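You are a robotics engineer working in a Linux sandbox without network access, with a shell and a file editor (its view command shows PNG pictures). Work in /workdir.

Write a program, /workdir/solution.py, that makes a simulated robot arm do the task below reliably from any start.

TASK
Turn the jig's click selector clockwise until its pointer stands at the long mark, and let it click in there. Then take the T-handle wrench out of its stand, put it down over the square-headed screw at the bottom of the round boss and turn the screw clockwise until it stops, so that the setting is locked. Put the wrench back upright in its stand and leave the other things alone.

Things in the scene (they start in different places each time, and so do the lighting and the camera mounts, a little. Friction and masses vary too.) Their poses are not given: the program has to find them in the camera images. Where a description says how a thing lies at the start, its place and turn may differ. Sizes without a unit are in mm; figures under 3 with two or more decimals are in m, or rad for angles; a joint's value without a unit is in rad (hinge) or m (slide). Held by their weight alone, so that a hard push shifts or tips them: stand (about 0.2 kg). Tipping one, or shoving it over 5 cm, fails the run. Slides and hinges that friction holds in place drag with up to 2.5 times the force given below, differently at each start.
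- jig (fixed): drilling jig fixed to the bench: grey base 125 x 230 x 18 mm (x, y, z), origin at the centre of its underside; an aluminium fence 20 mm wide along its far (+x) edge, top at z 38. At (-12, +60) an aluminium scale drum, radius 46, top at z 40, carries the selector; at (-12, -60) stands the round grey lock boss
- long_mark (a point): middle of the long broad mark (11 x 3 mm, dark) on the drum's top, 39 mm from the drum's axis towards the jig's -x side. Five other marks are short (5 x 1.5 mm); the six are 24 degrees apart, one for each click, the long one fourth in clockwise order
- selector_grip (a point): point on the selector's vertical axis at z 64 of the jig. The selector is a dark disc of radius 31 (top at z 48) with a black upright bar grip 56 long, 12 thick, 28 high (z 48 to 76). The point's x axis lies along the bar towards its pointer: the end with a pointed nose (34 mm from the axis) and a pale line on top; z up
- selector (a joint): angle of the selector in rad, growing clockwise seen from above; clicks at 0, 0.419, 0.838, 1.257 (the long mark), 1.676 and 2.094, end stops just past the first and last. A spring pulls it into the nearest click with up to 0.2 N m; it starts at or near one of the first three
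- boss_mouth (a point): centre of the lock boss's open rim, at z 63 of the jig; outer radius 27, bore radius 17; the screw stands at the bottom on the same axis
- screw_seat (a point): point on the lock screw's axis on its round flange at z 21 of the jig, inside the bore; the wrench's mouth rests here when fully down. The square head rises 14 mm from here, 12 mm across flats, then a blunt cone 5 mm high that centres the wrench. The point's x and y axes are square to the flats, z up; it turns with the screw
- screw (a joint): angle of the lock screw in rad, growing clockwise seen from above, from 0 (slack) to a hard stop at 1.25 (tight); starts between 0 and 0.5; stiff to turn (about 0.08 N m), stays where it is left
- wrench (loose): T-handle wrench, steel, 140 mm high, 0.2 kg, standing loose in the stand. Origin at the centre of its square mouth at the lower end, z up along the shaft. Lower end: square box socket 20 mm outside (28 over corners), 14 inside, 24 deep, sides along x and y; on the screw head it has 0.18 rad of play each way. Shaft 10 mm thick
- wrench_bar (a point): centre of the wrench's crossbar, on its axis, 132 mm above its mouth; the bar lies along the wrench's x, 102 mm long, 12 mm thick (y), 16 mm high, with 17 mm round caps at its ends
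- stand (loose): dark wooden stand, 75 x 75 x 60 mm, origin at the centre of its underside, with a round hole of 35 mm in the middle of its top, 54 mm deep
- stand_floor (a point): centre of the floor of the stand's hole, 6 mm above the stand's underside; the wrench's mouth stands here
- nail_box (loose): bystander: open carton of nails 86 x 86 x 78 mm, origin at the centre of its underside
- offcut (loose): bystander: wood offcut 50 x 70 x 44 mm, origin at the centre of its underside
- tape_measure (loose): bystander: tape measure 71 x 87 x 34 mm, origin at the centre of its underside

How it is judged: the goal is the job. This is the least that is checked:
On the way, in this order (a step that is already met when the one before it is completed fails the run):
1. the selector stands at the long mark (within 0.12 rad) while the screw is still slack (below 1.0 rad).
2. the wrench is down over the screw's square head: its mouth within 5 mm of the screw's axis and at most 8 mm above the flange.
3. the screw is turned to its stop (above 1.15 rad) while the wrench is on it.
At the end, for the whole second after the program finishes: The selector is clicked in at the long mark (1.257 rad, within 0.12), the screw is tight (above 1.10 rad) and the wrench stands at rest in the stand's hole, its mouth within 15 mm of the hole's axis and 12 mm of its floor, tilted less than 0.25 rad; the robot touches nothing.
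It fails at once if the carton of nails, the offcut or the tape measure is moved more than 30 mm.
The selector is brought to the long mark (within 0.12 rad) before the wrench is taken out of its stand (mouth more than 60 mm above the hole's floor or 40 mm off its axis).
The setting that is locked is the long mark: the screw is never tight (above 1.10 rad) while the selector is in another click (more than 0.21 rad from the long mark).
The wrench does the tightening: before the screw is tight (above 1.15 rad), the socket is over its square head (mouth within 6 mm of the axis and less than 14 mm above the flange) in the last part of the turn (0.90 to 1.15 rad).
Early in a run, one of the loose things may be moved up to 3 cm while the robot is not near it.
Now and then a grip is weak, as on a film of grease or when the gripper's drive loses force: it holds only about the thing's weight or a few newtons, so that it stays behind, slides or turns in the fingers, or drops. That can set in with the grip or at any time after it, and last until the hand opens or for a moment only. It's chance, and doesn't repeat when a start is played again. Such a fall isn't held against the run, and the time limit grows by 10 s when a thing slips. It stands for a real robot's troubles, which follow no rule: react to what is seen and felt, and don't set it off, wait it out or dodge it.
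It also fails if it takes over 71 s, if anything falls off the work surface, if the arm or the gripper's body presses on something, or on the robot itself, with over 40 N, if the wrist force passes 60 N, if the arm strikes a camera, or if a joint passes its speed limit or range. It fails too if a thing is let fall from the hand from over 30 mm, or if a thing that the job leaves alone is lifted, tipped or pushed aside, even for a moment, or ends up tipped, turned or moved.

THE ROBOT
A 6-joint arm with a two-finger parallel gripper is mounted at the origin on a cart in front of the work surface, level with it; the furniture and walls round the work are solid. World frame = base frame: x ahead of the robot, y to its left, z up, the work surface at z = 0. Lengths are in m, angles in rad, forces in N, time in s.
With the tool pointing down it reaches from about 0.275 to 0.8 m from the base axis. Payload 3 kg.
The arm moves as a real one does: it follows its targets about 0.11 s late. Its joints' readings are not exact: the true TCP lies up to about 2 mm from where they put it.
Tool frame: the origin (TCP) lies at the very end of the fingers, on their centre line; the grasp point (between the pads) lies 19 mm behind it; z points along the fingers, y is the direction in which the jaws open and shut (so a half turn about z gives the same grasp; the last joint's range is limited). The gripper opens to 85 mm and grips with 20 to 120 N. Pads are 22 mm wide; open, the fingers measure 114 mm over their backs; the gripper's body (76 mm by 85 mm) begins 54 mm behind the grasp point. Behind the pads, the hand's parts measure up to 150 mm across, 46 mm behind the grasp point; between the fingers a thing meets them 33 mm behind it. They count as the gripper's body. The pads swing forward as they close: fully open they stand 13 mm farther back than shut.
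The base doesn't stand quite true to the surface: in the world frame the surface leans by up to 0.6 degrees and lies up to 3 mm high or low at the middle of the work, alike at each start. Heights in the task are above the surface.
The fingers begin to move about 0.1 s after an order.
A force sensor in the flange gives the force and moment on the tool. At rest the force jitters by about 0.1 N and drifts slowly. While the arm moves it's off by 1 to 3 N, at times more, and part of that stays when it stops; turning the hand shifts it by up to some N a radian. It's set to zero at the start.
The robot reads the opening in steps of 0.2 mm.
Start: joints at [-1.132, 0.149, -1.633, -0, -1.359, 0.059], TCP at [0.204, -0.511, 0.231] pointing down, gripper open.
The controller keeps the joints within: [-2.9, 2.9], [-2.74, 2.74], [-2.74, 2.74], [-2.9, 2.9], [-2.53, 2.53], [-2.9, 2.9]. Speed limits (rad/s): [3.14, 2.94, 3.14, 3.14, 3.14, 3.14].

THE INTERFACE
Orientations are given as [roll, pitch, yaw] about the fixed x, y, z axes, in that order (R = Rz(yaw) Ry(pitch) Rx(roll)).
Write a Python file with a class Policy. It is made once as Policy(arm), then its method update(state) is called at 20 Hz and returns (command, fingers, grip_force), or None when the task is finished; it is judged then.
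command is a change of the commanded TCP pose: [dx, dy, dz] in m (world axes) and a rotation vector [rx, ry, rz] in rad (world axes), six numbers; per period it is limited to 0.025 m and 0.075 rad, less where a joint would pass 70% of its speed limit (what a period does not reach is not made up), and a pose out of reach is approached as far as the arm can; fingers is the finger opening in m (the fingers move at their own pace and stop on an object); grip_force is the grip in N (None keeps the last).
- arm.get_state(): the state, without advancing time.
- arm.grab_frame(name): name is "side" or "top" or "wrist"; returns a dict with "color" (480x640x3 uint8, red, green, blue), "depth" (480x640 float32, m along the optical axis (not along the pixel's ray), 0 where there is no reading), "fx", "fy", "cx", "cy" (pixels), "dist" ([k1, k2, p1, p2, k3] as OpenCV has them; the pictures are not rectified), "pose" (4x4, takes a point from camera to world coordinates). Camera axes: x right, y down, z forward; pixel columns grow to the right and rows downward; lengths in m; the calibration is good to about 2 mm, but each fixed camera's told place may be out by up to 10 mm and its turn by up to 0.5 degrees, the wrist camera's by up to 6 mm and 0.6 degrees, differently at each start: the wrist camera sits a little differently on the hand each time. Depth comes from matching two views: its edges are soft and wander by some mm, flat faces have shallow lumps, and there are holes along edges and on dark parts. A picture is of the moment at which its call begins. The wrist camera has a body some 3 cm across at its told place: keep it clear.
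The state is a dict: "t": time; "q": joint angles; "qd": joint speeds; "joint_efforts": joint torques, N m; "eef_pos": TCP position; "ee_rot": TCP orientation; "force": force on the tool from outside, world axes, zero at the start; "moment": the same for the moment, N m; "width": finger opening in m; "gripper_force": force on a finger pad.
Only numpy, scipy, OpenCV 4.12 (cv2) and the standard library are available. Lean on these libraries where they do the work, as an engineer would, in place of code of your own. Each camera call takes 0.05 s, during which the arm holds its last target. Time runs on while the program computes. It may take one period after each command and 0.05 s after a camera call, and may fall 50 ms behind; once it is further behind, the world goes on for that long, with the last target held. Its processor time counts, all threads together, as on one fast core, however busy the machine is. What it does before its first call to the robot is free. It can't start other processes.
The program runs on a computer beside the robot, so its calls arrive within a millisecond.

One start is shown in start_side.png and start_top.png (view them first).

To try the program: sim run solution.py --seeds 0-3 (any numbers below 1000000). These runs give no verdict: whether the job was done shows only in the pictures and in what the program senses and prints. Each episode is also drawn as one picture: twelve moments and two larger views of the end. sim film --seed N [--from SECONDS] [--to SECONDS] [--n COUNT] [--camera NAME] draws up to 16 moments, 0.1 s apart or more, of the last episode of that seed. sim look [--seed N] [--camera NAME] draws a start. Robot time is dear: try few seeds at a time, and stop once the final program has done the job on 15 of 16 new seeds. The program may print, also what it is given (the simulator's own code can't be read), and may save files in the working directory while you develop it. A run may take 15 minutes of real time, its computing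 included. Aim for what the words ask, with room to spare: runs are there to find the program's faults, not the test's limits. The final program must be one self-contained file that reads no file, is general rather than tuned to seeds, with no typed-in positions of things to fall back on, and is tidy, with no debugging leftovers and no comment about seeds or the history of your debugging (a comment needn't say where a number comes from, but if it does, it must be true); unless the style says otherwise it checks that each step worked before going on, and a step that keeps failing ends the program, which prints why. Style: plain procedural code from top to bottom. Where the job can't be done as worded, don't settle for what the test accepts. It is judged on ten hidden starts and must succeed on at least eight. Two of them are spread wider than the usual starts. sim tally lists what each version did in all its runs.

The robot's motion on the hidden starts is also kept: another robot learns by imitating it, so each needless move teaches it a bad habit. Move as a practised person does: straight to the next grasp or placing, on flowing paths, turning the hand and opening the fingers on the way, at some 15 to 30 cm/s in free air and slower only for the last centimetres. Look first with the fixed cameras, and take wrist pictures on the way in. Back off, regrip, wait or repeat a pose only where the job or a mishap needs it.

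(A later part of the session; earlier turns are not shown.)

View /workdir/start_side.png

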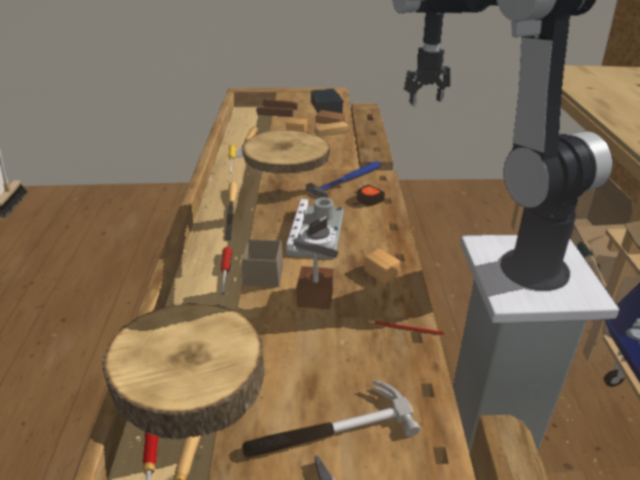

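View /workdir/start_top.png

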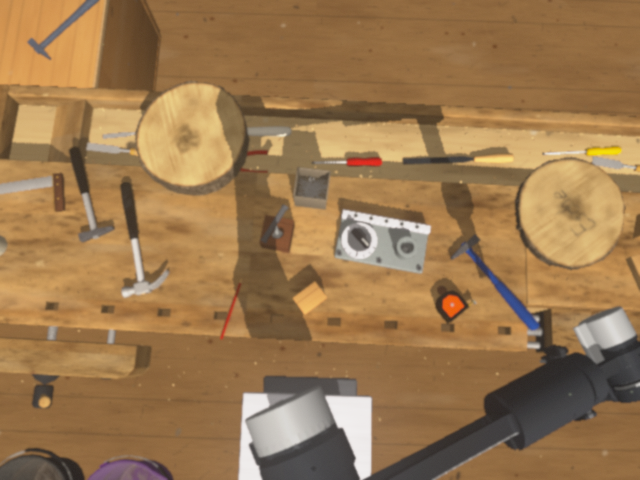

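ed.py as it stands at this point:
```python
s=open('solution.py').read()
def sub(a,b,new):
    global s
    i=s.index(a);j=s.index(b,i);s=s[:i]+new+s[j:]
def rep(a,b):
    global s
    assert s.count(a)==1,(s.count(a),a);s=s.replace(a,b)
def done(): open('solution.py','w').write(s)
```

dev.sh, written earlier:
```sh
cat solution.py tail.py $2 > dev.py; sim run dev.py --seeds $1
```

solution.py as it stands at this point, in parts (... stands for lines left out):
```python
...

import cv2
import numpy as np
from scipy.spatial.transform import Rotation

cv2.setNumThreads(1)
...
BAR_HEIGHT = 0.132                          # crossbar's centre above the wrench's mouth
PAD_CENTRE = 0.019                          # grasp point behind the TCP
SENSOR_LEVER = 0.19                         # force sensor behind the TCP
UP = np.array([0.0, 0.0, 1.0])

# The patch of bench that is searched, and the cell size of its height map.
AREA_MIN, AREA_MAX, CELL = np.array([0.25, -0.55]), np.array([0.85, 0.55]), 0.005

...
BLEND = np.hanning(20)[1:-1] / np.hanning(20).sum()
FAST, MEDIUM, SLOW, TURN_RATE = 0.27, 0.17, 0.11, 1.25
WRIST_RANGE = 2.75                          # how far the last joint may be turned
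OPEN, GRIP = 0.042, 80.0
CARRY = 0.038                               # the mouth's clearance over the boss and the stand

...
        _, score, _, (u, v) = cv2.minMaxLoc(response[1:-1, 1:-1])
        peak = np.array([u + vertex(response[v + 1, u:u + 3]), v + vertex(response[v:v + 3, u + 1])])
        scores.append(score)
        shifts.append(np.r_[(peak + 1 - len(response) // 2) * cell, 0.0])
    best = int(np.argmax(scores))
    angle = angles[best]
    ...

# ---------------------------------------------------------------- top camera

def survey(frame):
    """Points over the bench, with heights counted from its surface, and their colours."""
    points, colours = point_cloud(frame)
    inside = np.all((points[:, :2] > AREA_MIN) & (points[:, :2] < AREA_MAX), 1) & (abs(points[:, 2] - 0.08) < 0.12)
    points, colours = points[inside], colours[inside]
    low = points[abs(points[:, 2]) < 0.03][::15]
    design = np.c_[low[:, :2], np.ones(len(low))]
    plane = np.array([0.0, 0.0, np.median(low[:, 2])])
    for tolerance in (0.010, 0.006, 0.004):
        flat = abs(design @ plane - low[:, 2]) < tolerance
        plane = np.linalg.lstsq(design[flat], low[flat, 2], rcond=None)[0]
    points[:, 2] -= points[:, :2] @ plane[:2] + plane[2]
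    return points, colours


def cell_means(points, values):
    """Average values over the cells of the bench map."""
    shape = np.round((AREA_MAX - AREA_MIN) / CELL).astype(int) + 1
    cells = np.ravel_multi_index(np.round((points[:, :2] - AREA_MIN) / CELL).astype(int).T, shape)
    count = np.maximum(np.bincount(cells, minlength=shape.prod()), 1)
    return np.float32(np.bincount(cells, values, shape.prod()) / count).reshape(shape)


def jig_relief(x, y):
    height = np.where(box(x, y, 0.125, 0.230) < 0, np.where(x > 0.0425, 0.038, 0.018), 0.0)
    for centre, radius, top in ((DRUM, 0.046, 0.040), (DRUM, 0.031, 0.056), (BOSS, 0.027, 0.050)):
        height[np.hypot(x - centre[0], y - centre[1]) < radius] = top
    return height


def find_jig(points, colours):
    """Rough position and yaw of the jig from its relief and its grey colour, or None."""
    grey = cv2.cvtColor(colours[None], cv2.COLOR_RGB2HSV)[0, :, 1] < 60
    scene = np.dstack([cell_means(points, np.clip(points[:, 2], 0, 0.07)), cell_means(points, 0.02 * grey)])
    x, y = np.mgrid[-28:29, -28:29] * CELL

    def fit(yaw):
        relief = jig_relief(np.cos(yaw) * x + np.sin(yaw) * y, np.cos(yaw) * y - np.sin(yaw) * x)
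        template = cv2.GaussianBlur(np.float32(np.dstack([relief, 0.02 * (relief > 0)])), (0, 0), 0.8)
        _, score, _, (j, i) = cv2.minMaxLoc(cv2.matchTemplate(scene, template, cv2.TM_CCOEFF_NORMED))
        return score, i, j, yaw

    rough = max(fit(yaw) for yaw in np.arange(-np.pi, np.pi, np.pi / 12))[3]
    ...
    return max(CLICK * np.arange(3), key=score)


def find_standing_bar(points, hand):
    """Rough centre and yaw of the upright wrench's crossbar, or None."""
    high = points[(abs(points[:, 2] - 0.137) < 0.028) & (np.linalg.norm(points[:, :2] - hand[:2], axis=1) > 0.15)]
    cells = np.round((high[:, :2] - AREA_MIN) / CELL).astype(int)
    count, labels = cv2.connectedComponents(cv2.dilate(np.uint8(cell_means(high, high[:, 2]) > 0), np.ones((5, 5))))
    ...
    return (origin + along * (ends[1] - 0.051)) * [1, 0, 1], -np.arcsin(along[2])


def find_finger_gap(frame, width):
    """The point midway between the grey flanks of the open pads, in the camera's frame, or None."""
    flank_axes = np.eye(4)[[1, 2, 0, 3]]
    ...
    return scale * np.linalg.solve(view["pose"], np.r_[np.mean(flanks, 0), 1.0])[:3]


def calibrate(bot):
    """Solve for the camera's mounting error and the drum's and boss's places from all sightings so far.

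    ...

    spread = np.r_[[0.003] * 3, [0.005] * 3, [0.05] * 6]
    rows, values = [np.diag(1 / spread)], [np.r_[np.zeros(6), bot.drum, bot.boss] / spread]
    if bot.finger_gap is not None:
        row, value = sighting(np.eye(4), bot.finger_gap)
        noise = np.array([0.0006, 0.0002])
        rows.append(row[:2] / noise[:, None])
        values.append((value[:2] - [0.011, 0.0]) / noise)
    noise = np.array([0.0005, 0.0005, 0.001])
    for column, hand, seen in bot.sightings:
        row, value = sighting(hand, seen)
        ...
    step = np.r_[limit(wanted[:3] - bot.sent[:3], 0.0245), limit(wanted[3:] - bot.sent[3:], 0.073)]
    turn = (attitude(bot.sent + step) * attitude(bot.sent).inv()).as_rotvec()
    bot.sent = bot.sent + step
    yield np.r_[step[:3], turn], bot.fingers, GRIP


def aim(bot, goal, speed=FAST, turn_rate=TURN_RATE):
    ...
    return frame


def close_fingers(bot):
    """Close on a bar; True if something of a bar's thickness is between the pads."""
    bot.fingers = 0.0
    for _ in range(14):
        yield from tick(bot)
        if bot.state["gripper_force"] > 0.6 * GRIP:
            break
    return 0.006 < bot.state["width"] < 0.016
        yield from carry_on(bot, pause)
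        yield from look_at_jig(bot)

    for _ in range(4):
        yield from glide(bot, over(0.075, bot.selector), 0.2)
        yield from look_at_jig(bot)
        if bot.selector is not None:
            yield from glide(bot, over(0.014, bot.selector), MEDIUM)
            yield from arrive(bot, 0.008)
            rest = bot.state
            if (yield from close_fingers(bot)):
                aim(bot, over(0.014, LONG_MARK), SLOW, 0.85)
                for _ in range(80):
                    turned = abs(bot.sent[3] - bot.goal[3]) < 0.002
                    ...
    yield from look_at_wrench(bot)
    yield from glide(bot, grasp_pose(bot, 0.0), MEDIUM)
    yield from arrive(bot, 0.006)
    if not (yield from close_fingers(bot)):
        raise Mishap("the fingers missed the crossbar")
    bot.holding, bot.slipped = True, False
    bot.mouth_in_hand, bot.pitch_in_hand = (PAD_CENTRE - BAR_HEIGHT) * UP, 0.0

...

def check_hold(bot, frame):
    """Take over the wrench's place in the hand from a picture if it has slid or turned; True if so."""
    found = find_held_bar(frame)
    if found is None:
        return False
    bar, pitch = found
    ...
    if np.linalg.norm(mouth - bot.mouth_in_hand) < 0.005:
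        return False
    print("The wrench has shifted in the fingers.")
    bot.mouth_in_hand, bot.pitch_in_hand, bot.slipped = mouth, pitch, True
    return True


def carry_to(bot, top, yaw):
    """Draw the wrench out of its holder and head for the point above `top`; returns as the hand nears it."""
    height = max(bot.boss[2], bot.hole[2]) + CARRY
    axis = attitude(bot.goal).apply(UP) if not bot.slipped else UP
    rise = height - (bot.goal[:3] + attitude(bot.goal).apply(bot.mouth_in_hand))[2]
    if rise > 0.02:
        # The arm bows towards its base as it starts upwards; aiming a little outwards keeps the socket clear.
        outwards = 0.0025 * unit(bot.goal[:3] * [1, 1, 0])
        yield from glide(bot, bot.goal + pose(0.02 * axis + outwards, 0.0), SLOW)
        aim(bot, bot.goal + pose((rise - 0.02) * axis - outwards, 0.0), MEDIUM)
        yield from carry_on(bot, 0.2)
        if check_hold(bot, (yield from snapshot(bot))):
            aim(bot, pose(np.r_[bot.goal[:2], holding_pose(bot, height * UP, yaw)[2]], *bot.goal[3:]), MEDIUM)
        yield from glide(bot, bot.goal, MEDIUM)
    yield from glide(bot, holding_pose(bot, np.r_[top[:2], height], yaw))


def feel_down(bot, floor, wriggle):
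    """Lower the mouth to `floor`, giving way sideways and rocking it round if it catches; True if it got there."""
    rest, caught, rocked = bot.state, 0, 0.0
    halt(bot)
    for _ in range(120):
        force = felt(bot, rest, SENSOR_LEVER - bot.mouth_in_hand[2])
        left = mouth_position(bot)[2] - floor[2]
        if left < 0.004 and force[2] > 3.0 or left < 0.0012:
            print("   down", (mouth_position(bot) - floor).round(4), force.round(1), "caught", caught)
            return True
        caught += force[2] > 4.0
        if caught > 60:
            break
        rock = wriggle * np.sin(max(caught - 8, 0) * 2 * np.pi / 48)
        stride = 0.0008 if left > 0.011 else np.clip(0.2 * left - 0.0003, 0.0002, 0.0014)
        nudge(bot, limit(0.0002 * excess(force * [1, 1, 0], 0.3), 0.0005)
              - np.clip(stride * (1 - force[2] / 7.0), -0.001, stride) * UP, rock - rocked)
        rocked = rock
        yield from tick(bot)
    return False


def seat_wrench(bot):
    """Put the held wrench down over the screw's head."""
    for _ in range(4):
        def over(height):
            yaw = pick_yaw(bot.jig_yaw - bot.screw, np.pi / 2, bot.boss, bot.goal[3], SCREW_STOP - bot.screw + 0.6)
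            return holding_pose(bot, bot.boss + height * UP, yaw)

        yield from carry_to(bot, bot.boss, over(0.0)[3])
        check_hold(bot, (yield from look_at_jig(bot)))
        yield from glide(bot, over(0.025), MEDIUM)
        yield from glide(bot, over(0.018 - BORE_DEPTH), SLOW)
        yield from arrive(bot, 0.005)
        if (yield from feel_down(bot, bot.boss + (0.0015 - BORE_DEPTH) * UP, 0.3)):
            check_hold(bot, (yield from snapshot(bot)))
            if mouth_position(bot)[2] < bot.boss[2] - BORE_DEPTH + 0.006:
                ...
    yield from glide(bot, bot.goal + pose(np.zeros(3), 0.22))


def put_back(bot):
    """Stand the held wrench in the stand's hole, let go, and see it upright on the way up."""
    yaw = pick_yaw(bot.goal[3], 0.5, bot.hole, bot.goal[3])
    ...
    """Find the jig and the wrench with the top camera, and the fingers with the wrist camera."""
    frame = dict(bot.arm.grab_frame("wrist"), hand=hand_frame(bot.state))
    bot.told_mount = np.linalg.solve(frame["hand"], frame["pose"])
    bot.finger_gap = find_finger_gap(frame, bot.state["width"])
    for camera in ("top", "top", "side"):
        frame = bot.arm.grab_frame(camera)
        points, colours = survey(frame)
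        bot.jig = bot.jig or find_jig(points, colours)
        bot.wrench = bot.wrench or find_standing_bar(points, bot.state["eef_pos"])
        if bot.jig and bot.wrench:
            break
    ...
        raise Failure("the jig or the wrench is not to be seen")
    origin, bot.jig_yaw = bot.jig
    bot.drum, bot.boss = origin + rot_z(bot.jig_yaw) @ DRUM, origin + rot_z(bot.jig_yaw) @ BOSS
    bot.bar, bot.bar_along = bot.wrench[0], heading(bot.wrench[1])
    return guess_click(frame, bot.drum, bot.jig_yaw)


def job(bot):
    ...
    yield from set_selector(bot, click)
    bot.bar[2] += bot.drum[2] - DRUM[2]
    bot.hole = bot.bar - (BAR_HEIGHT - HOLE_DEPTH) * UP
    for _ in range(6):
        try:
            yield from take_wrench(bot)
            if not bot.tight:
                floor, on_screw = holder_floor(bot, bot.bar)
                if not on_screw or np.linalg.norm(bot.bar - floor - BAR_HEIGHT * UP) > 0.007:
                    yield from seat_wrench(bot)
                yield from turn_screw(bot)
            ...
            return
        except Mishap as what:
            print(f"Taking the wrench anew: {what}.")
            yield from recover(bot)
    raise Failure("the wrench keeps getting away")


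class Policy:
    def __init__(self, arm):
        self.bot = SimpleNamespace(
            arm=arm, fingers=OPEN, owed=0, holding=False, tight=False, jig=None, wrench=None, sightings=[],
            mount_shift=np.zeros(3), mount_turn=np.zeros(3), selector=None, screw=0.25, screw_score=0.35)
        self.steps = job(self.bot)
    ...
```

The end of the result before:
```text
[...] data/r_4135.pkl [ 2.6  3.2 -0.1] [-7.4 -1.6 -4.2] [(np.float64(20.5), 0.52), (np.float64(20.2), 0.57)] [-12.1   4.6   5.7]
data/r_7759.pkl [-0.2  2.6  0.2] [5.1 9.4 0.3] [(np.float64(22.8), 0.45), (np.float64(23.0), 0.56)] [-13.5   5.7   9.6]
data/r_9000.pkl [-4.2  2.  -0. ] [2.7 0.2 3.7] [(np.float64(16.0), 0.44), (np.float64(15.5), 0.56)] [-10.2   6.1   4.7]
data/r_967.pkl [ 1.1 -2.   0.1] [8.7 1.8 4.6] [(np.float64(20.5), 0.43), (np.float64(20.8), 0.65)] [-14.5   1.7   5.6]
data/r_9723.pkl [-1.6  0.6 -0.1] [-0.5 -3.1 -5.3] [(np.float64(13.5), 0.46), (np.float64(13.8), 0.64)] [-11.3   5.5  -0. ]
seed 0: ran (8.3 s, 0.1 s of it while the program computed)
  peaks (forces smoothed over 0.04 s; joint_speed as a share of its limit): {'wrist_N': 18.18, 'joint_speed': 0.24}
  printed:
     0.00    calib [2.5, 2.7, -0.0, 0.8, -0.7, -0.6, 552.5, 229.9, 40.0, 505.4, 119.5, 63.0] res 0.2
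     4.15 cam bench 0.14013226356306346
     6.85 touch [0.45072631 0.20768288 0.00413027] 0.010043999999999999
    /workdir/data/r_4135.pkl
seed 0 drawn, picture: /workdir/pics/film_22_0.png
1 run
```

```bash
cd /workdir; cat > e6.py <<'E'
from ed import *
sub("def find_finger_gap(","def calibrate",'''def find_fingertips(frame, width):
    """The point midway between the tips of the open pads' grey flanks, in the camera's frame, or None."""
    view = dict(frame, pose=np.eye(4)[[1, 2, 0, 3]] @ np.linalg.solve(frame["hand"], frame["pose"]))
    cell, flanks, tips = 0.00025, [], []
    for side in (-1, 1):
        guess = np.array([side * (width / 2 + FLANK_OFFSET), 0.036, OPEN_TIPS[0]])
        colour, _ = plan_view(view, guess, 0.019, cell)
        score, shift, _ = match(brighter(colour, 10), cell, lambda x, y: abs(x) - 0.0025, 0.006, 0.001)
        if score < 0.5:
            return None
        flanks.append(guess[0] + shift[0])
        # The flank ends where its grey gives way to the colour of wood.
        strip = plan_view(view, np.array([flanks[-1], 0.02, OPEN_TIPS[0]]), 64 * cell, cell)[0][:, 60:69].mean(1)
        step = np.convolve((strip[:, 0] - strip[:, 2]) / (strip.sum(1) + 20), [-1, -1, -1, 0, 1, 1, 1], "same")[3:-3]
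        tips.append((step.max(), 0.02 + (np.argmax(step) - 61) * cell))
    scale = (width + 2 * FLANK_OFFSET) / (flanks[1] - flanks[0])
    if abs(scale - 1) > 0.12 or max(tips)[0] < 0.2:
        return None
    return scale * np.linalg.solve(view["pose"], [np.mean(flanks), max(tips)[1], OPEN_TIPS[0], 1.0])[:3]


def wrench_surface(points):
    """Signed distance to the wrench, of points in its own frame."""
    x, y, z = points.T
    shaft = np.maximum(np.hypot(x, y) - 0.005, abs(z - 0.075) - 0.057)
    bar = np.maximum(np.hypot(1.2 * y, z - BAR_HEIGHT) - 0.008, abs(x) - 0.051)
    socket = np.maximum(box(x, y, 0.02, 0.02), abs(z - 0.014) - 0.014)
    return np.minimum(np.minimum(shaft, bar), socket)


def find_fallen_wrench(bot, points, heights, colours):
    """Mouth and shaft direction of the wrench where it lies, on the bench or against something; or None."""
    in_jig = (points - bot.drum) @ rot_z(bot.jig_yaw) + DRUM
    jig = jig_relief(in_jig[:, 0], in_jig[:, 1], 0.004)
    steel = is_grey(colours) & (heights > jig + 0.004) & (heights < 0.11)
    evidence = cell_means(points, np.where(steel, 1.0, -1.0), FINE_CELL)

    def outline(x, y):
        return np.minimum(np.minimum(box(x, y, 0.13, 0.010), box(x - 0.057, y, 0.016, 0.102)),
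                          box(x + 0.061, y, 0.028, 0.02))

    middle = AREA_MIN + np.array(evidence.shape) // 2 * FINE_CELL
    score, shift, yaw = match(evidence.T, FINE_CELL, outline, 0.085, 0.007, np.arange(48) * np.pi / 24)
    local = (points[steel] - np.r_[middle, 0.0] - shift) @ rot_z(yaw)
    near = outline(local[:, 0], local[:, 1]) < 0.012
    print("   fallen", score, middle + shift[:2], yaw, near.sum())
    if near.sum() < 100:
        return None
    seen, local = points[steel][near], local[near]
    slope_x, slope_y, z = np.linalg.lstsq(np.c_[local[:, :2], np.ones(len(local))], local[:, 2], rcond=None)[0]
    centre = np.r_[middle + shift[:2], z - 0.005]
    lying = (Rotation.from_euler("ZYX", [yaw, -np.arctan(slope_x), np.arctan(slope_y)])
             * Rotation.from_matrix([[0, 0, 1], [1, 0, 0], [0, 1, 0]]))

    def in_wrench(change):
        return (Rotation.from_rotvec(change[3:]) * lying).inv().apply(seen - centre - change[:3]) + 0.075 * UP

    change = least_squares(lambda c: wrench_surface(in_wrench(c)), np.zeros(6), loss="soft_l1", f_scale=0.001,
                           x_scale=[1, 1, 1, 15, 15, 15], max_nfev=30).x
    fitting = in_wrench(change)[abs(wrench_surface(in_wrench(change))) < 0.003]
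    print("   fit", change.round(3), len(fitting) / len(seen), np.ptp(fitting, axis=0))
    if len(fitting) < 0.6 * len(seen) or np.ptp(fitting[:, 0]) < 0.06 or np.ptp(fitting[:, 2]) < 0.09:
        return None
    axis = (Rotation.from_rotvec(change[3:]) * lying).apply(UP)
    return centre + change[:3] - 0.075 * axis, axis


''')
rep("from scipy.spatial","from scipy.optimize import least_squares\nfrom scipy.spatial")
sub("    if bot.finger_gap is not None:","    noise = np.array([0.0005",'''    if bot.fingertips is not None:
        row, value = sighting(np.eye(4), bot.fingertips)
        noise = np.array([0.0006, 0.0002, 0.001])
        rows.append(row / noise[:, None])
        values.append((value - OPEN_TIPS) / noise)
''')
rep("bot.finger_gap = find_finger_gap","bot.fingertips = find_fingertips")
rep("UP = np.array([0.0, 0.0, 1.0])",'''OPEN_TIPS = np.array([0.011, 0.0, 0.0175])  # in the hand: between the open pads' tips, on the camera's side
FLANK_OFFSET = 0.0039                       # from a pad's face to the middle of its grey flank
UP = np.array([0.0, 0.0, 1.0])''')
sub("# The patch of bench","# Motion.",'''# The patch of bench that is searched, and the cell sizes of its maps.
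AREA_MIN, AREA_MAX = np.array([0.25, -0.55]), np.array([0.85, 0.55])
CELL, FINE_CELL = 0.005, 0.0025

''')
rep("        shifts.append(np.r_[(peak + 1 - len(response) // 2) * cell, 0.0])","        shifts.append(np.r_[(peak + 1 - np.array(response.shape[::-1]) // 2) * cell, 0.0])")
sub("def survey(","    x, y = np.mgrid",'''def survey(frame):
    """Points over the bench, their heights above its surface, and their colours."""
    points, colours = point_cloud(frame)
    inside = np.all((points[:, :2] > AREA_MIN) & (points[:, :2] < AREA_MAX), 1) & (abs(points[:, 2] - 0.08) < 0.12)
    points, colours = points[inside], colours[inside]
    low = points[abs(points[:, 2]) < 0.03][::15]
    if len(low) < 50:
        raise Failure("the bench is not to be seen")
    design = np.c_[low[:, :2], np.ones(len(low))]
    plane = np.array([0.0, 0.0, np.median(low[:, 2])])
    for tolerance in (0.010, 0.006, 0.003):
        flat = abs(design @ plane - low[:, 2]) < tolerance
        plane = np.linalg.lstsq(design[flat], low[flat, 2], rcond=None)[0]
    return points, points[:, 2] - points[:, :2] @ plane[:2] - plane[2], colours


def is_grey(colours):
    return cv2.cvtColor(colours[None], cv2.COLOR_RGB2HSV)[0, :, 1] < 65


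def cell_means(points, values, cell=CELL):
    """Average values over the cells of a map of the bench."""
    shape = np.round((AREA_MAX - AREA_MIN) / cell).astype(int) + 1
    cells = np.ravel_multi_index(np.round((points[:, :2] - AREA_MIN) / cell).astype(int).T, shape)
    count = np.maximum(np.bincount(cells, minlength=shape.prod()), 1)
    return np.float32(np.bincount(cells, values, shape.prod()) / count).reshape(shape)


def jig_relief(x, y, margin=0.0):
    """Height of the jig, with the selector at the long mark and each part grown by a margin."""
    from_drum, from_boss = np.hypot(x - DRUM[0], y - DRUM[1]), np.hypot(x - BOSS[0], y - BOSS[1])
    parts = ((box(x - DRUM[0] + 0.003, y - DRUM[1], 0.062, 0.012), 0.076), (from_boss - 0.027, 0.063),
             (from_drum - 0.031, 0.048), (from_drum - 0.046, 0.040), (box(x - 0.0525, y, 0.020, 0.230), 0.038),
             (box(x, y, 0.125, 0.230), 0.018))
    return np.select([distance < margin for distance, _ in parts], [top for _, top in parts])


def find_jig(points, heights, colours):
    """Rough position and yaw of the jig from its relief and its grey colour, or None."""
    scene = np.dstack([cell_means(points, np.clip(heights, 0, 0.055)), cell_means(points, 0.02 * is_grey(colours))])
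''')
rep("np.dstack([relief, 0.02 * (relief > 0)])","np.dstack([np.minimum(relief, 0.055), 0.02 * (relief > 0)])")
rep("def find_standing_bar(points, hand):","def find_standing_bar(points, heights, hand):")
rep("abs(points[:, 2] - 0.137) < 0.028","abs(heights - 0.137) < 0.028")
rep("points, colours = survey(frame)","points, heights, colours = survey(frame)")
rep("find_jig(points, colours)\n","find_jig(points, heights, colours)\n")
rep("find_standing_bar(points, bot","find_standing_bar(points, heights, bot")
rep("    bot.bar, bot.bar_along = bot.wrench[0], heading(bot.wrench[1])\n","    bot.bar, bot.bar_along = bot.wrench[0], heading(bot.wrench[1])\n    calibrate(bot)\n")
# grip force per grasp
rep("OPEN, GRIP = 0.042, 80.0","OPEN, SELECTOR_GRIP, WRENCH_GRIP = 0.042, 40.0, 80.0")
rep("bot.fingers, GRIP\n","bot.fingers, bot.grip\n")
rep("def close_fingers(bot):","def close_fingers(bot, grip):")
rep("    bot.fingers = 0.0\n","    bot.fingers, bot.grip = 0.0, grip\n")
rep("0.6 * GRIP","0.6 * grip")
rep("            if (yield from close_fingers(bot)):","            if (yield from close_fingers(bot, SELECTOR_GRIP)):")
rep("    if not (yield from close_fingers(bot)):","    if not (yield from close_fingers(bot, WRENCH_GRIP)):")
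rep("fingers=OPEN, owed","fingers=OPEN, grip=SELECTOR_GRIP, owed")
rep("over(0.014, bot.selector)","over(0.016, bot.selector)");rep("over(0.014, LONG_MARK)","over(0.016, LONG_MARK)")

sub("def carry_to(","def feel_down",'''def carry_to(bot, top, yaw):
    """Draw the wrench out of its holder and head for the point above `top`; returns as the hand nears it."""
    height = max(bot.boss[2], bot.hole[2]) + CARRY
    rise = height - (bot.goal[:3] + attitude(bot.goal).apply(bot.mouth_in_hand))[2]
    if rise > 0.02:
        floor, _ = holder_floor(bot, mouth_position(bot))
        axis = attitude(bot.goal).apply([np.sin(bot.pitch_in_hand), 0.0, np.cos(bot.pitch_in_hand)])
        # The arm bows towards its base as it starts upwards; aiming a little outwards keeps the socket clear.
        outwards = 0.0025 * unit(bot.goal[:3] * [1, 1, 0])
        yield from glide(bot, bot.goal + pose(0.02 * axis + outwards, 0.0), SLOW)
        aim(bot, bot.goal + pose((rise - 0.02) * axis - outwards, 0.0), MEDIUM)
        yield from carry_on(bot, 0.2)
        if check_hold(bot, (yield from snapshot(bot))):
            yield from feel_down(bot, floor)
            raise Mishap("the wrench slides in the fingers")
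        yield from glide(bot, bot.goal, MEDIUM)
    yield from glide(bot, holding_pose(bot, np.r_[top[:2], height], yaw))


def lower_into(bot, top, depth, yaw):
    """Lower the mouth through the opening at `top` to a depth: briskly if the grip is as it was taken, else by feel."""
    yield from glide(bot, holding_pose(bot, top + 0.025 * UP, yaw), MEDIUM)
    aim(bot, holding_pose(bot, top + 0.008 * UP, yaw), SLOW)
    check_hold(bot, (yield from snapshot(bot)))
    if bot.askew:
        yield from glide(bot, holding_pose(bot, top + 0.008 * UP, yaw), SLOW)
        yield from arrive(bot, 0.002)
        check_hold(bot, (yield from snapshot(bot)))
        yield from glide(bot, holding_pose(bot, top + 0.006 * UP, yaw), SLOW)
        yield from arrive(bot, 0.002)
        if not (yield from feel_down(bot, top - 0.010 * UP)):
            return False
        yield from glide(bot, bot.goal - pose((depth - 0.016) * UP, 0.0), 0.05)
    else:
        yield from glide(bot, holding_pose(bot, top - depth * UP, yaw), SLOW)
    yield from arrive(bot, 0.0045)
    return True


''')
rep("def feel_down(bot, floor, wriggle):","def feel_down(bot, floor, wriggle=0.0):")
rep("        if left < 0.004 and force[2] > 3.0 or left < 0.0012:","        if left < 0.004 and force[2] > 3.0 or left < 0.0012:")
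sub("        yield from glide(bot, over(0.025)","            check_hold(bot, (yield from snapshot",'''        if ((yield from lower_into(bot, bot.boss, BORE_DEPTH - 0.018, socket_yaw()))
                and (yield from feel_down(bot, bot.boss + (0.0015 - BORE_DEPTH) * UP, 0.3))):
''')
sub("    for _ in range(4):\n        def over(height)","        check_hold(bot, (yield from look_at_jig",'''    def socket_yaw():
        return pick_yaw(bot.jig_yaw - bot.screw, np.pi / 2, bot.boss, bot.goal[3], SCREW_STOP - bot.screw + 0.6)

    for _ in range(4):
        yield from carry_to(bot, bot.boss, socket_yaw())
''')
sub("def put_back(","# -------",'''def stand_wrench(bot, yaw):
    """Stand the held wrench in the stand's hole and let go."""
    for _ in range(3):
        yield from carry_to(bot, bot.hole, yaw)
        frame = yield from snapshot(bot)
        check_hold(bot, frame)
        hole = find_hole(frame, bot.hole)
        bot.hole = bot.hole if hole is None else hole
        if ((yield from lower_into(bot, bot.hole, HOLE_DEPTH - 0.002, yaw))
                and (yield from feel_down(bot, bot.hole - HOLE_DEPTH * UP))):
            break
        print("The wrench did not go down into the stand; trying again.")
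    else:
        raise Failure("the wrench will not go into its stand")
    bot.bar = mouth_position(bot) + BAR_HEIGHT * UP
    yield from open_fingers(bot)
    yield from glide(bot, bot.goal + pose(0.075 * attitude(bot.goal).apply(UP), 0.0), MEDIUM)


def put_back(bot):
    """Return the wrench to its stand and see it upright there from above."""
    yield from stand_wrench(bot, pick_yaw(bot.goal[3], 0.5, bot.hole, bot.goal[3]))
    yield from arrive(bot, 0.008)
    seen = yield from look_at_wrench(bot)
    if not seen or np.linalg.norm(bot.bar - bot.hole - (BAR_HEIGHT - HOLE_DEPTH) * UP) > 0.012:
        raise Mishap("the wrench does not stand upright in its stand")


# ---------------------------------------------------------------- after a mishap

def points_in_the_way(bot, hand, points):
    """How many of the points the slightly open hand and its camera would meet on their way in to a pose."""
    x, y, z = attitude(hand).inv().apply(points - hand[:3]).T
    camera = bot.told_mount[:3, 3]
    fingers = (box(x, abs(y) - 0.023, 0.026, 0.020) < 0) & (z > -0.002)
    knuckles = (box(x, y, 0.04, 0.14) < 0) & (z > 0.048)
    body = (box(x, y, 0.085, 0.10) < 0) & (z > 0.068)
    lens = (np.hypot(x - camera[0], y - camera[1]) < 0.032) & (z > camera[2] - 0.028)
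    return np.count_nonzero(fingers | knuckles | body | lens)


def plan_shaft_grasp(bot, mouth, axis, obstacles, bench):
    """A free grasp on a lying wrench's shaft, with the hand leaning towards the crossbar; or None.

    The lean spares the hand part of the quarter turn that sets the wrench upright.
    """
    bearing, incline = np.arctan2(mouth[1], mouth[0]), np.arcsin(axis[2])
    options = []
    for side in (1, -1):
        yaw = nearest(np.arctan2(side * axis[1], side * axis[0]), 2 * np.pi, bearing)
        for lean in (0.55, 0.4):
            for station in (0.085, 0.092, 0.075):
                hand = pose(mouth + station * axis, yaw, side * np.clip(lean - incline, -0.3, 0.6))
                fingers = attitude(hand).apply(UP)
                room = hand[2] - bench - 0.002 - 0.011 * abs(np.sin(hand[4]))
                hand[:3] -= min(room / fingers[2], 0.008) * fingers
                cost = points_in_the_way(bot, hand, obstacles) + 1000 * (abs(yaw - bearing) > 2.2)
                options.append((cost + (side < 0) * 3 + len(options) * 0.1, hand))
    cost, hand = min(options, key=lambda option: option[0])
    print("   plan", [round(o[0]) for o in options], hand.round(3))
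    return hand if cost < 60 else None


def pick_up_fallen(bot, mouth, axis, points, heights):
    """Take the lying wrench by its shaft, turn it upright and stand it in the stand."""
    bench = np.median((points[:, 2] - heights)[np.linalg.norm((points - mouth - 0.08 * axis)[:, :2], axis=1) < 0.06])
    obstacles = points[heights > 0.005]
    hand = plan_shaft_grasp(bot, mouth, axis, obstacles, bench)
    if hand is None:
        raise Failure("the wrench has fallen where the hand can't get at it")
    to_hand = attitude(hand).inv()
    bot.fingers = 0.03
    yield from glide(bot, hand + pose(0.16 * UP + 0.04 * attitude(hand).apply(UP), 0.0), FAST, 0.9)
    yield from glide(bot, hand + pose(0.05 * attitude(hand).apply(UP), 0.0), MEDIUM)
    yield from glide(bot, hand, 0.06)
    yield from arrive(bot, 0.001)
    if not (yield from close_fingers(bot, WRENCH_GRIP)):
        raise Mishap("the fingers missed the shaft")
    along = to_hand.apply(axis)
    bot.holding, bot.askew, bot.by_shaft = True, True, True
    bot.mouth_in_hand = to_hand.apply(mouth - bot.state["eef_pos"]) * [1, 0, 1]
    bot.pitch_in_hand = np.arctan2(along[0], along[2])

    # The hand comes at the stand from the side, as seen from the base, which keeps its wrist joints well bent.
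    bearing = np.arctan2(bot.hole[1], bot.hole[0])
    yaw = min(bearing + np.array([-1.3, 1.3]), key=lambda option: abs(option - hand[3]))
    yield from glide(bot, hand + pose(0.03 * UP, 0.0), SLOW)
    yield from glide(bot, np.r_[hand[:2], bot.hole[2] + 0.15, hand[3:]], MEDIUM)
    yield from glide(bot, holding_pose(bot, bot.hole + 0.06 * UP, yaw), MEDIUM, 0.8)
    yield from stand_wrench(bot, yaw)
    bot.bar_along = heading(yaw + np.pi / 2)
    yield from glide(bot, bot.goal + pose(0.08 * UP, 0.0), MEDIUM)
    yield from glide(bot, pose(bot.bar + 0.1 * UP, yaw), MEDIUM, 0.9)


def recover(bot):
    """Let go, and see to it that the wrench stands in a holder again, its place known."""
    last_seen = mouth_position(bot) if bot.holding else bot.bar
    aim(bot, bot.trail[-1])
    yield from open_fingers(bot)
    floor, _ = holder_floor(bot, last_seen)
    bot.bar = floor + BAR_HEIGHT * UP
    yield from glide(bot, np.r_[bot.goal[:2], max(bot.goal[2], bot.bar[2] + 0.07), bot.goal[3:]], MEDIUM)
    yaw = pick_yaw(bot.goal[3], 0.5, last_seen, bot.goal[3])
    if np.linalg.norm((last_seen - floor)[:2]) < 0.04:
        yield from glide(bot, pose(bot.bar + 0.07 * UP, yaw), MEDIUM, 0.9)
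        yield from arrive(bot, 0.004)
        if (yield from look_at_wrench(bot)):
            return
    for ahead in (0.02, 0.16, -0.12):
        vantage = np.clip((last_seen + ahead * heading(yaw))[:2], [0.35, -0.45], [0.65, 0.45])
        yield from glide(bot, pose(np.r_[vantage, 0.3], yaw), FAST, 0.9)
        yield from arrive(bot, 0.003)
        frame = yield from snapshot(bot)
        for holder in (bot.hole - HOLE_DEPTH * UP, bot.boss - BORE_DEPTH * UP):
            standing = find_bar(frame, holder + BAR_HEIGHT * UP)
            if standing is not None:
                bot.bar, bot.bar_along = standing
                return
        hole = find_hole(frame, bot.hole)
        bot.hole = bot.hole if hole is None else hole
        points, heights, colours = survey(frame)
        fallen = find_fallen_wrench(bot, points, heights, colours)
        if fallen is not None:
            yield from pick_up_fallen(bot, *fallen, points, heights)
            return
    raise Failure("the wrench has fallen and is not to be found")


''')
s_=__import__('ed');s_.s=s_.s.replace("bot.slipped","bot.askew")
rep("bot.holding, bot.askew = True, False","bot.holding, bot.askew, bot.by_shaft = True, False, False")
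rep("    found = find_held_bar(frame)\n","    found = None if bot.by_shaft else find_held_bar(frame)\n")
sub("    for _ in range(6):\n        try:","            yield from take_wrench(bot)","    for attempt in range(6):\n        try:\n            if attempt:\n                yield from recover(bot)\n")
rep("""{what}.")\n            yield from recover(bot)\n""","""{what}.")\n""")
done()
E
python3 e6.py; cat > drop.py <<'E'
_P2=Policy
class Policy(_P2):
    def update(s,st):
        r=super().update(st)
        if r is None: return r
        n=s.log[-1][2]
        if not hasattr(s,'t0') and TRIGGER(s.bot,n,st): s.t0=st['t'];print('INJECT',st['eef_pos'].round(3))
        if hasattr(s,'t0') and st['t']-s.t0<DUR-.01: return r[0],WID,r[2]
        return r
DUR,WID=.3,.02
def TRIGGER(b,n,st): return 'seat_wrench' in n and np.linalg.norm((st['eef_pos']-b.hole)[:2])>.07
E
sh dev.sh 0-2 drop.py | grep -vE "ring|drawn|screw 0|selector 0"
```

```text
seed 0: ran (14.57 s, 0.27 s of it while the program computed)
  peaks (forces smoothed over 0.04 s; joint_speed as a share of its limit): {'wrist_N': 25.73, 'joint_speed': 0.39}
  printed:
     0.00    calib [2.4, 2.7, -3.2, 0.8, -1.5, -0.6, 552.5, 229.9, 40.0, 505.4, 119.5, 63.0] res 0.4
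     0.00    click 0.0
     2.94    calib [2.4, 2.7, -3.2, 0.8, -1.5, -0.6, 552.5, 229.9, 40.0, 502.8, 118.1, 66.1] res 0.4
     3.19    calib [2.4, 2.7, -3.2, 0.7, -1.5, -1.0, 552.5, 229.9, 40.0, 502.9, 118.1, 66.0] res 0.4
     3.64    calib [2.4, 2.7, -3.2, 0.7, -1.5, -1.0, 547.6, 228.6, 43.1, 502.9, 118.1, 66.0] res 0.4
     7.29    calib [2.3, 3.1, -3.1, -3.9, -2.6, -1.6, 548.6, 228.5, 43.0, 503.6, 117.8, 66.0] res 0.8
     7.29    calib [2.2, 3.2, -3.1, -5.8, -3.1, -4.0, 548.7, 228.3, 43.0, 504.0, 117.5, 65.9] res 0.5
     8.54    bar [ 0.4857 -0.0376  0.1413] [ 0.96   0.278 -0.023] 0.0989
     8.54    hole score 0.68 yaw 0.279 [ 0.4846 -0.0381  0.0627]
     8.89    bar [ 0.4855 -0.0389  0.1411] [ 0.954  0.301 -0.003] 0.1005
     8.89    hole score 0.71 yaw 0.287 [ 0.4847 -0.038   0.0628]
    10.34    held [-0.0006  0.0002  0.0183] -0.003
    11.14 INJECT [0.496 0.033 0.222]
    11.19    calib [2.2, 3.2, -3.1, -6.3, -3.1, -4.2, 548.8, 228.3, 43.0, 504.0, 117.5, 66.0] res 0.5
    11.19    held [-0.0006  0.      0.0183] 0.005
    11.39    held [-0.0014 -0.     -0.0141] 0.046
    11.39 The wrench has shifted in the fingers.
    11.74 Taking the wrench anew: the wrench slipped out of the fingers.
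    13.04    hole score 0.47 yaw 0.278 [ 0.4836 -0.0353  0.0618]
    13.04    fallen 0.7971701622009277 [0.44606986 0.11112957] 2.0585132441765985 4231
    13.04    fit [ 0.001  0.002  0.002 -0.015  0.     0.011] 0.9269676199480028 [0.10537565 0.0259489  0.14129915]
    13.04    plan [429, 420, 329, 429, 420, 330, 446, 436, 345, 446, 436, 345] [0.45  0.109 0.02  2.071 0.6   0.   ]
    13.04 Stopped: the wrench has fallen where the hand can't get at it
    /workdir/data/r_4135.pkl
seed 1: stopped at 26.52 s: the force at the wrist passed 60 N (26.52 s, 0.56 s of it while the program computed)
  peaks (forces smoothed over 0.04 s; joint_speed as a share of its limit): {'wrist_N': 62.08, 'joint_speed': 0.51}
  printed:
     0.00    calib [1.7, -3.0, -2.4, -1.2, -1.1, 0.5, 488.6, -117.5, 40.0, 528.8, -230.6, 63.0] res 0.3
     0.00    click 0.838
     1.90    calib [1.7, -3.0, -2.4, -1.1, -1.1, 0.5, 488.6, -117.5, 40.0, 537.7, -245.2, 64.6] res 0.3
     2.15    calib [1.7, -3.1, -2.4, -0.8, -1.2, 0.1, 488.6, -117.5, 40.0, 537.9, -245.2, 64.6] res 0.3
     2.40    calib [1.7, -3.1, -2.4, -0.8, -1.2, 0.1, 495.3, -132.9, 42.6, 537.9, -245.2, 64.6] res 0.3
     2.40    calib [1.7, -3.1, -2.4, -1.4, -1.2, -0.7, 495.4, -132.9, 42.5, 538.1, -245.3, 64.4] res 0.4
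     2.70    calib [1.8, -3.0, -2.4, -1.6, -0.8, -0.6, 495.4, -133.2, 42.4, 538.0, -245.4, 64.4] res 0.4
     2.70    calib [1.7, -3.0, -2.4, -2.0, -0.9, -1.5, 495.5, -133.2, 42.4, 538.2, -245.5, 64.4] res 0.5
     5.35    calib [1.8, -3.0, -2.3, -2.0, -1.1, -1.3, 495.5, -133.1, 42.4, 538.2, -245.4, 64.4] res 0.5
     5.35    calib [1.7, -3.0, -2.3, -2.2, -1.5, -1.6, 495.6, -133.1, 42.4, 538.3, -245.4, 64.4] res 0.5
     7.20    bar [0.5648 0.275  0.1408] [ 0.594 -0.805 -0.007] 0.1004
     7.20    hole score 0.68 yaw 1.476 [0.5634 0.2752 0.0625]
     7.55    bar [0.5643 0.2753 0.1409] [ 0.605 -0.796 -0.008] 0.0997
     7.55    hole score 0.68 yaw 1.470 [0.5639 0.2757 0.0625]
     9.00    held [-0.      0.0005  0.019 ] 0.014
     9.80 INJECT [0.56  0.198 0.219]
    10.35 Taking the wrench anew: the wrench slipped out of the fingers.
    11.70    hole score 0.54 yaw 1.469 [0.5631 0.2735 0.0629]
    11.70    fallen 0.9166249632835388 [0.54022535 0.0274258 ] 4.60951314666148 3676
    11.70    fit [-0.    -0.    -0.001 -0.01   0.005  0.006] 0.9921109902067464 [0.10221978 0.01781432 0.14189018]
    11.70    plan [1377, 1511, 1215, 477, 599, 128, 4, 4, 4, 4, 4, 4] [ 0.539  0.018  0.01   1.474 -0.568  0.   ]
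    16.78 Taking the wrench anew: the fingers missed the shaft.
    20.18    hole score 0.90 yaw 1.464 [0.5634 0.2771 0.0625]
    20.98    hole score 0.85 yaw 1.461 [0.5633 0.2772 0.0624]
    20.98    fallen 0.5729081034660339 [0.53800552 0.02548496] 4.601076505974372 1673
    20.98    fit [ 0.001 -0.001 -0.001 -0.007  0.053  0.014] 0.9264793783622236 [0.05951506 0.01759553 0.13985003]
    22.13    hole score 0.58 yaw -0.039 [0.5637 0.2787 0.062 ]
    22.13    fallen 0.6669243574142456 [0.45438693 0.44330307] 3.396531691506325 5820
    22.13    fit [ 0.004  0.001  0.002 -0.043  0.009  0.047] 0.7029209621993127 [0.1062302  0.02159961 0.1391768 ]
    22.13    plan [1001, 1000, 1000, 1001, 1000, 1000, 5, 4, 4, 5, 4, 4] [ 0.446  0.44   0.015  0.299 -0.467  0.   ]
seed 2: stopped at 45.51 s: the program stopped with an error, or used up its computing time (45.51 s, 0.26 s of it while the program computed)
  peaks (forces smoothed over 0.04 s; joint_speed as a share of its limit): {'wrist_N': 16.63, 'joint_speed': 0.49}
  printed:
    Traceback (most recent call last):
      File "/workdir/dev.py", line 1044, in update
        r=super().update(st)
      File "/workdir/dev.py", line 1039, in update
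        _b.print(n); _pk.dump(dict(fr=s.a.fr, log=s.log), open(n, 'wb'))
                     ~~~~~~~~^^^^^^^^^^^^^^^^^^^^^^^^^^^^^^^^^^^^^^^^^^^
    OSError: [Errno 27] File too large
     0.00    calib [3.6, 1.3, -0.2, 0.4, -1.3, -0.4, 561.4, 205.9, 40.0, 525.7, 91.3, 63.0] res 0.2
     0.00    click 0.838
     2.74    calib [3.6, 1.3, -0.2, 0.5, -1.3, -0.4, 561.4, 205.9, 40.0, 517.4, 85.1, 66.4] res 0.2
     2.99    calib [3.6, 1.3, -0.2, 0.5, -1.6, -0.8, 561.4, 205.9, 40.0, 517.5, 84.9, 66.5] res 0.3
     3.24    calib [3.6, 1.3, -0.2, 0.5, -1.6, -0.8, 556.1, 197.8, 43.4, 517.5, 84.9, 66.5] res 0.3
     3.24    calib [3.6, 1.2, -0.2, 0.7, -1.8, -1.1, 556.2, 197.8, 43.4, 517.5, 85.0, 66.6] res 0.3
     3.54    calib [3.6, 1.2, -0.2, 0.9, -1.6, -0.6, 556.0, 198.0, 43.4, 517.5, 85.0, 66.6] res 0.3
     3.54    calib [3.6, 1.2, -0.2, 1.5, -1.4, 0.7, 555.9, 198.1, 43.4, 517.4, 85.2, 66.6] res 0.4
     6.24    calib [3.9, 1.0, -0.4, 3.8, 0.9, 1.4, 555.1, 198.5, 43.5, 517.1, 85.5, 66.6] res 1.3
     6.24    calib [4.1, 1.2, -0.6, 3.3, 4.0, 1.6, 554.5, 198.4, 43.4, 516.3, 85.3, 66.6] res 1.2
     7.49    bar [ 0.4719 -0.0652  0.142 ] [ 0.349 -0.937 -0.003] 0.0985
     7.49    hole score 0.68 yaw 1.040 [ 0.4698 -0.0641  0.0639]
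     7.84    bar [ 0.4711 -0.0645  0.1422] [ 0.382 -0.924 -0.008] 0.101
     7.84    hole score 0.71 yaw 1.040 [ 0.4699 -0.0644  0.0639]
     9.29    held [ 0.0006 -0.      0.0095] -0.005
     9.29 The wrench has shifted in the fingers.
     9.29    down [-0.0024 -0.0006  0.0003] [-0.  0.  0.] caught 0
     9.29 Taking the wrench anew: the wrench slides in the fingers.
    10.29    bar [ 0.4672 -0.0665  0.1422] [ 0.39  -0.921 -0.013] 0.1002
    10.29    hole score 0.70 yaw 1.019 [ 0.4697 -0.0644  0.0639]
    10.59    bar [ 0.4692 -0.0656  0.1423] [ 0.382 -0.924 -0.012] 0.1008
    10.59    hole score 0.69 yaw 1.021 [ 0.4699 -0.0644  0.064 ]
    10.94    bar [ 0.4673 -0.0657  0.1422] [ 0.388 -0.922 -0.012] 0.1004
    10.94    hole score 0.68 yaw 1.033 [ 0.4694 -0.0641  0.064 ]
    12.39    held [0.     0.0002 0.0185] 0.003
    13.19 INJECT [0.492 0.004 0.222]
    13.24    held [0.0005 0.0006 0.0184] 0.003
    13.44    held [-0.0017 -0.0001 -0.0127] -0.023
    13.44 The wrench has shifted in the fingers.
    13.79 Taking the wrench anew: the wrench slipped out of the fingers.
    15.34    hole score 0.85 yaw 1.019 [ 0.467  -0.0626  0.0639]
    15.34    fallen 0.5651118755340576 [0.5214859  0.12994976] 1.1862929808831364 5244
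    15.34    fit [-0.001 -0.001  0.004 -0.011 -0.019 -0.051] 0.8430587337909993 [0.10606473 0.02569338 0.14253121]
    15.34    plan [7, 7, 7, 7, 7, 6, 11, 11, 11, 11, 11, 10] [0.519 0.125 0.062 1.131 0.575 0.   ]
    25.66    down [ 0.0001 -0.0001  0.0011] [ 0.1 -0.1  0.7] caught 0
    27.26    down [ 0.0001 -0.0004  0.0012] [-0.   0.2  0.2] caught 0
    31.21    bar [ 0.4671 -0.0619  0.1422] [ 0.93  -0.368 -0.013] 0.1004
    31.21    hole score 0.70 yaw 1.026 [ 0.4678 -0.0646  0.0641]
    31.56    bar [ 0.4662 -0.0624  0.1421] [ 0.93  -0.366 -0.009] 0.1009
    31.56    hole score 0.68 yaw 1.032 [ 0.4675 -0.0645  0.0641]
    33.01    held [ 0.0004 -0.0001  0.0097] -0.009
    33.01 The wrench has shifted in the fingers.
    33.01    down [-0.0047  0.0017  0.0005] [-0.  0.  0.] caught 0
    33.01 Taking the wrench anew: the wrench slides in the fingers.
    34.01    bar [ 0.4647 -0.0643  0.1422] [ 0.928 -0.372 -0.012] 0.1008
    34.01    hole score 0.71 yaw 1.031 [ 0.4676 -0.0647  0.064 ]
    34.31    bar [ 0.4662 -0.0646  0.142 ] [ 0.927 -0.374 -0.016] 0.1006
    34.31    hole score 0.69 yaw 1.018 [ 0.4679 -0.0648  0.064 ]
    34.66    bar [ 0.4652 -0.0641  0.1423] [ 0.93  -0.367 -0.023] 0.1017
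    34.66    hole score 0.71 yaw 1.031 [ 0.4674 -0.0645  0.0639]
    36.11    held [ 0.0001 -0.0001  0.0184] -0.004
    36.96    calib [4.0, 1.3, -0.4, 2.4, 2.2, 1.9, 554.9, 198.3, 43.5, 516.7, 85.3, 66.6] res 1.5
    36.96    held [ 0.0003 -0.0001  0.0186] 0.002
    37.16    held [0.0002 0.0001 0.0185] -0.002
    39.31    down [-0.0012 -0.0001  0.0009] [ 0.   0.1 -0.7] caught 7
    39.36    held [ 0.0001 -0.0002  0.0184] -0.004
    41.46    stop at 1.4877582290889446
    42.11    held [ 0.0004 -0.0001  0.0182] 0.008
    42.86    held [ 0.0001 -0.0001  0.0184] -0.002
    42.86    hole score 0.88 yaw 1.036 [ 0.4644 -0.0641  0.0637]
    43.06    held [ 0.0006 -0.0002  0.0184] -0.004
    44.46    down [ 0.0005 -0.0007  0.0013] [-0.2 -0.   5.5] caught 0
    45.46    bar [ 0.4662 -0.0666  0.1423] [ 0.287 -0.958 -0.006] 0.1003
    45.46    hole score 0.68 yaw 1.039 [ 0.4647 -0.0652  0.064 ]
    45.46 Done: selector at the long mark, screw tight, wrench in its stand.
    /workdir/data/r_4108.pkl
3 run
```

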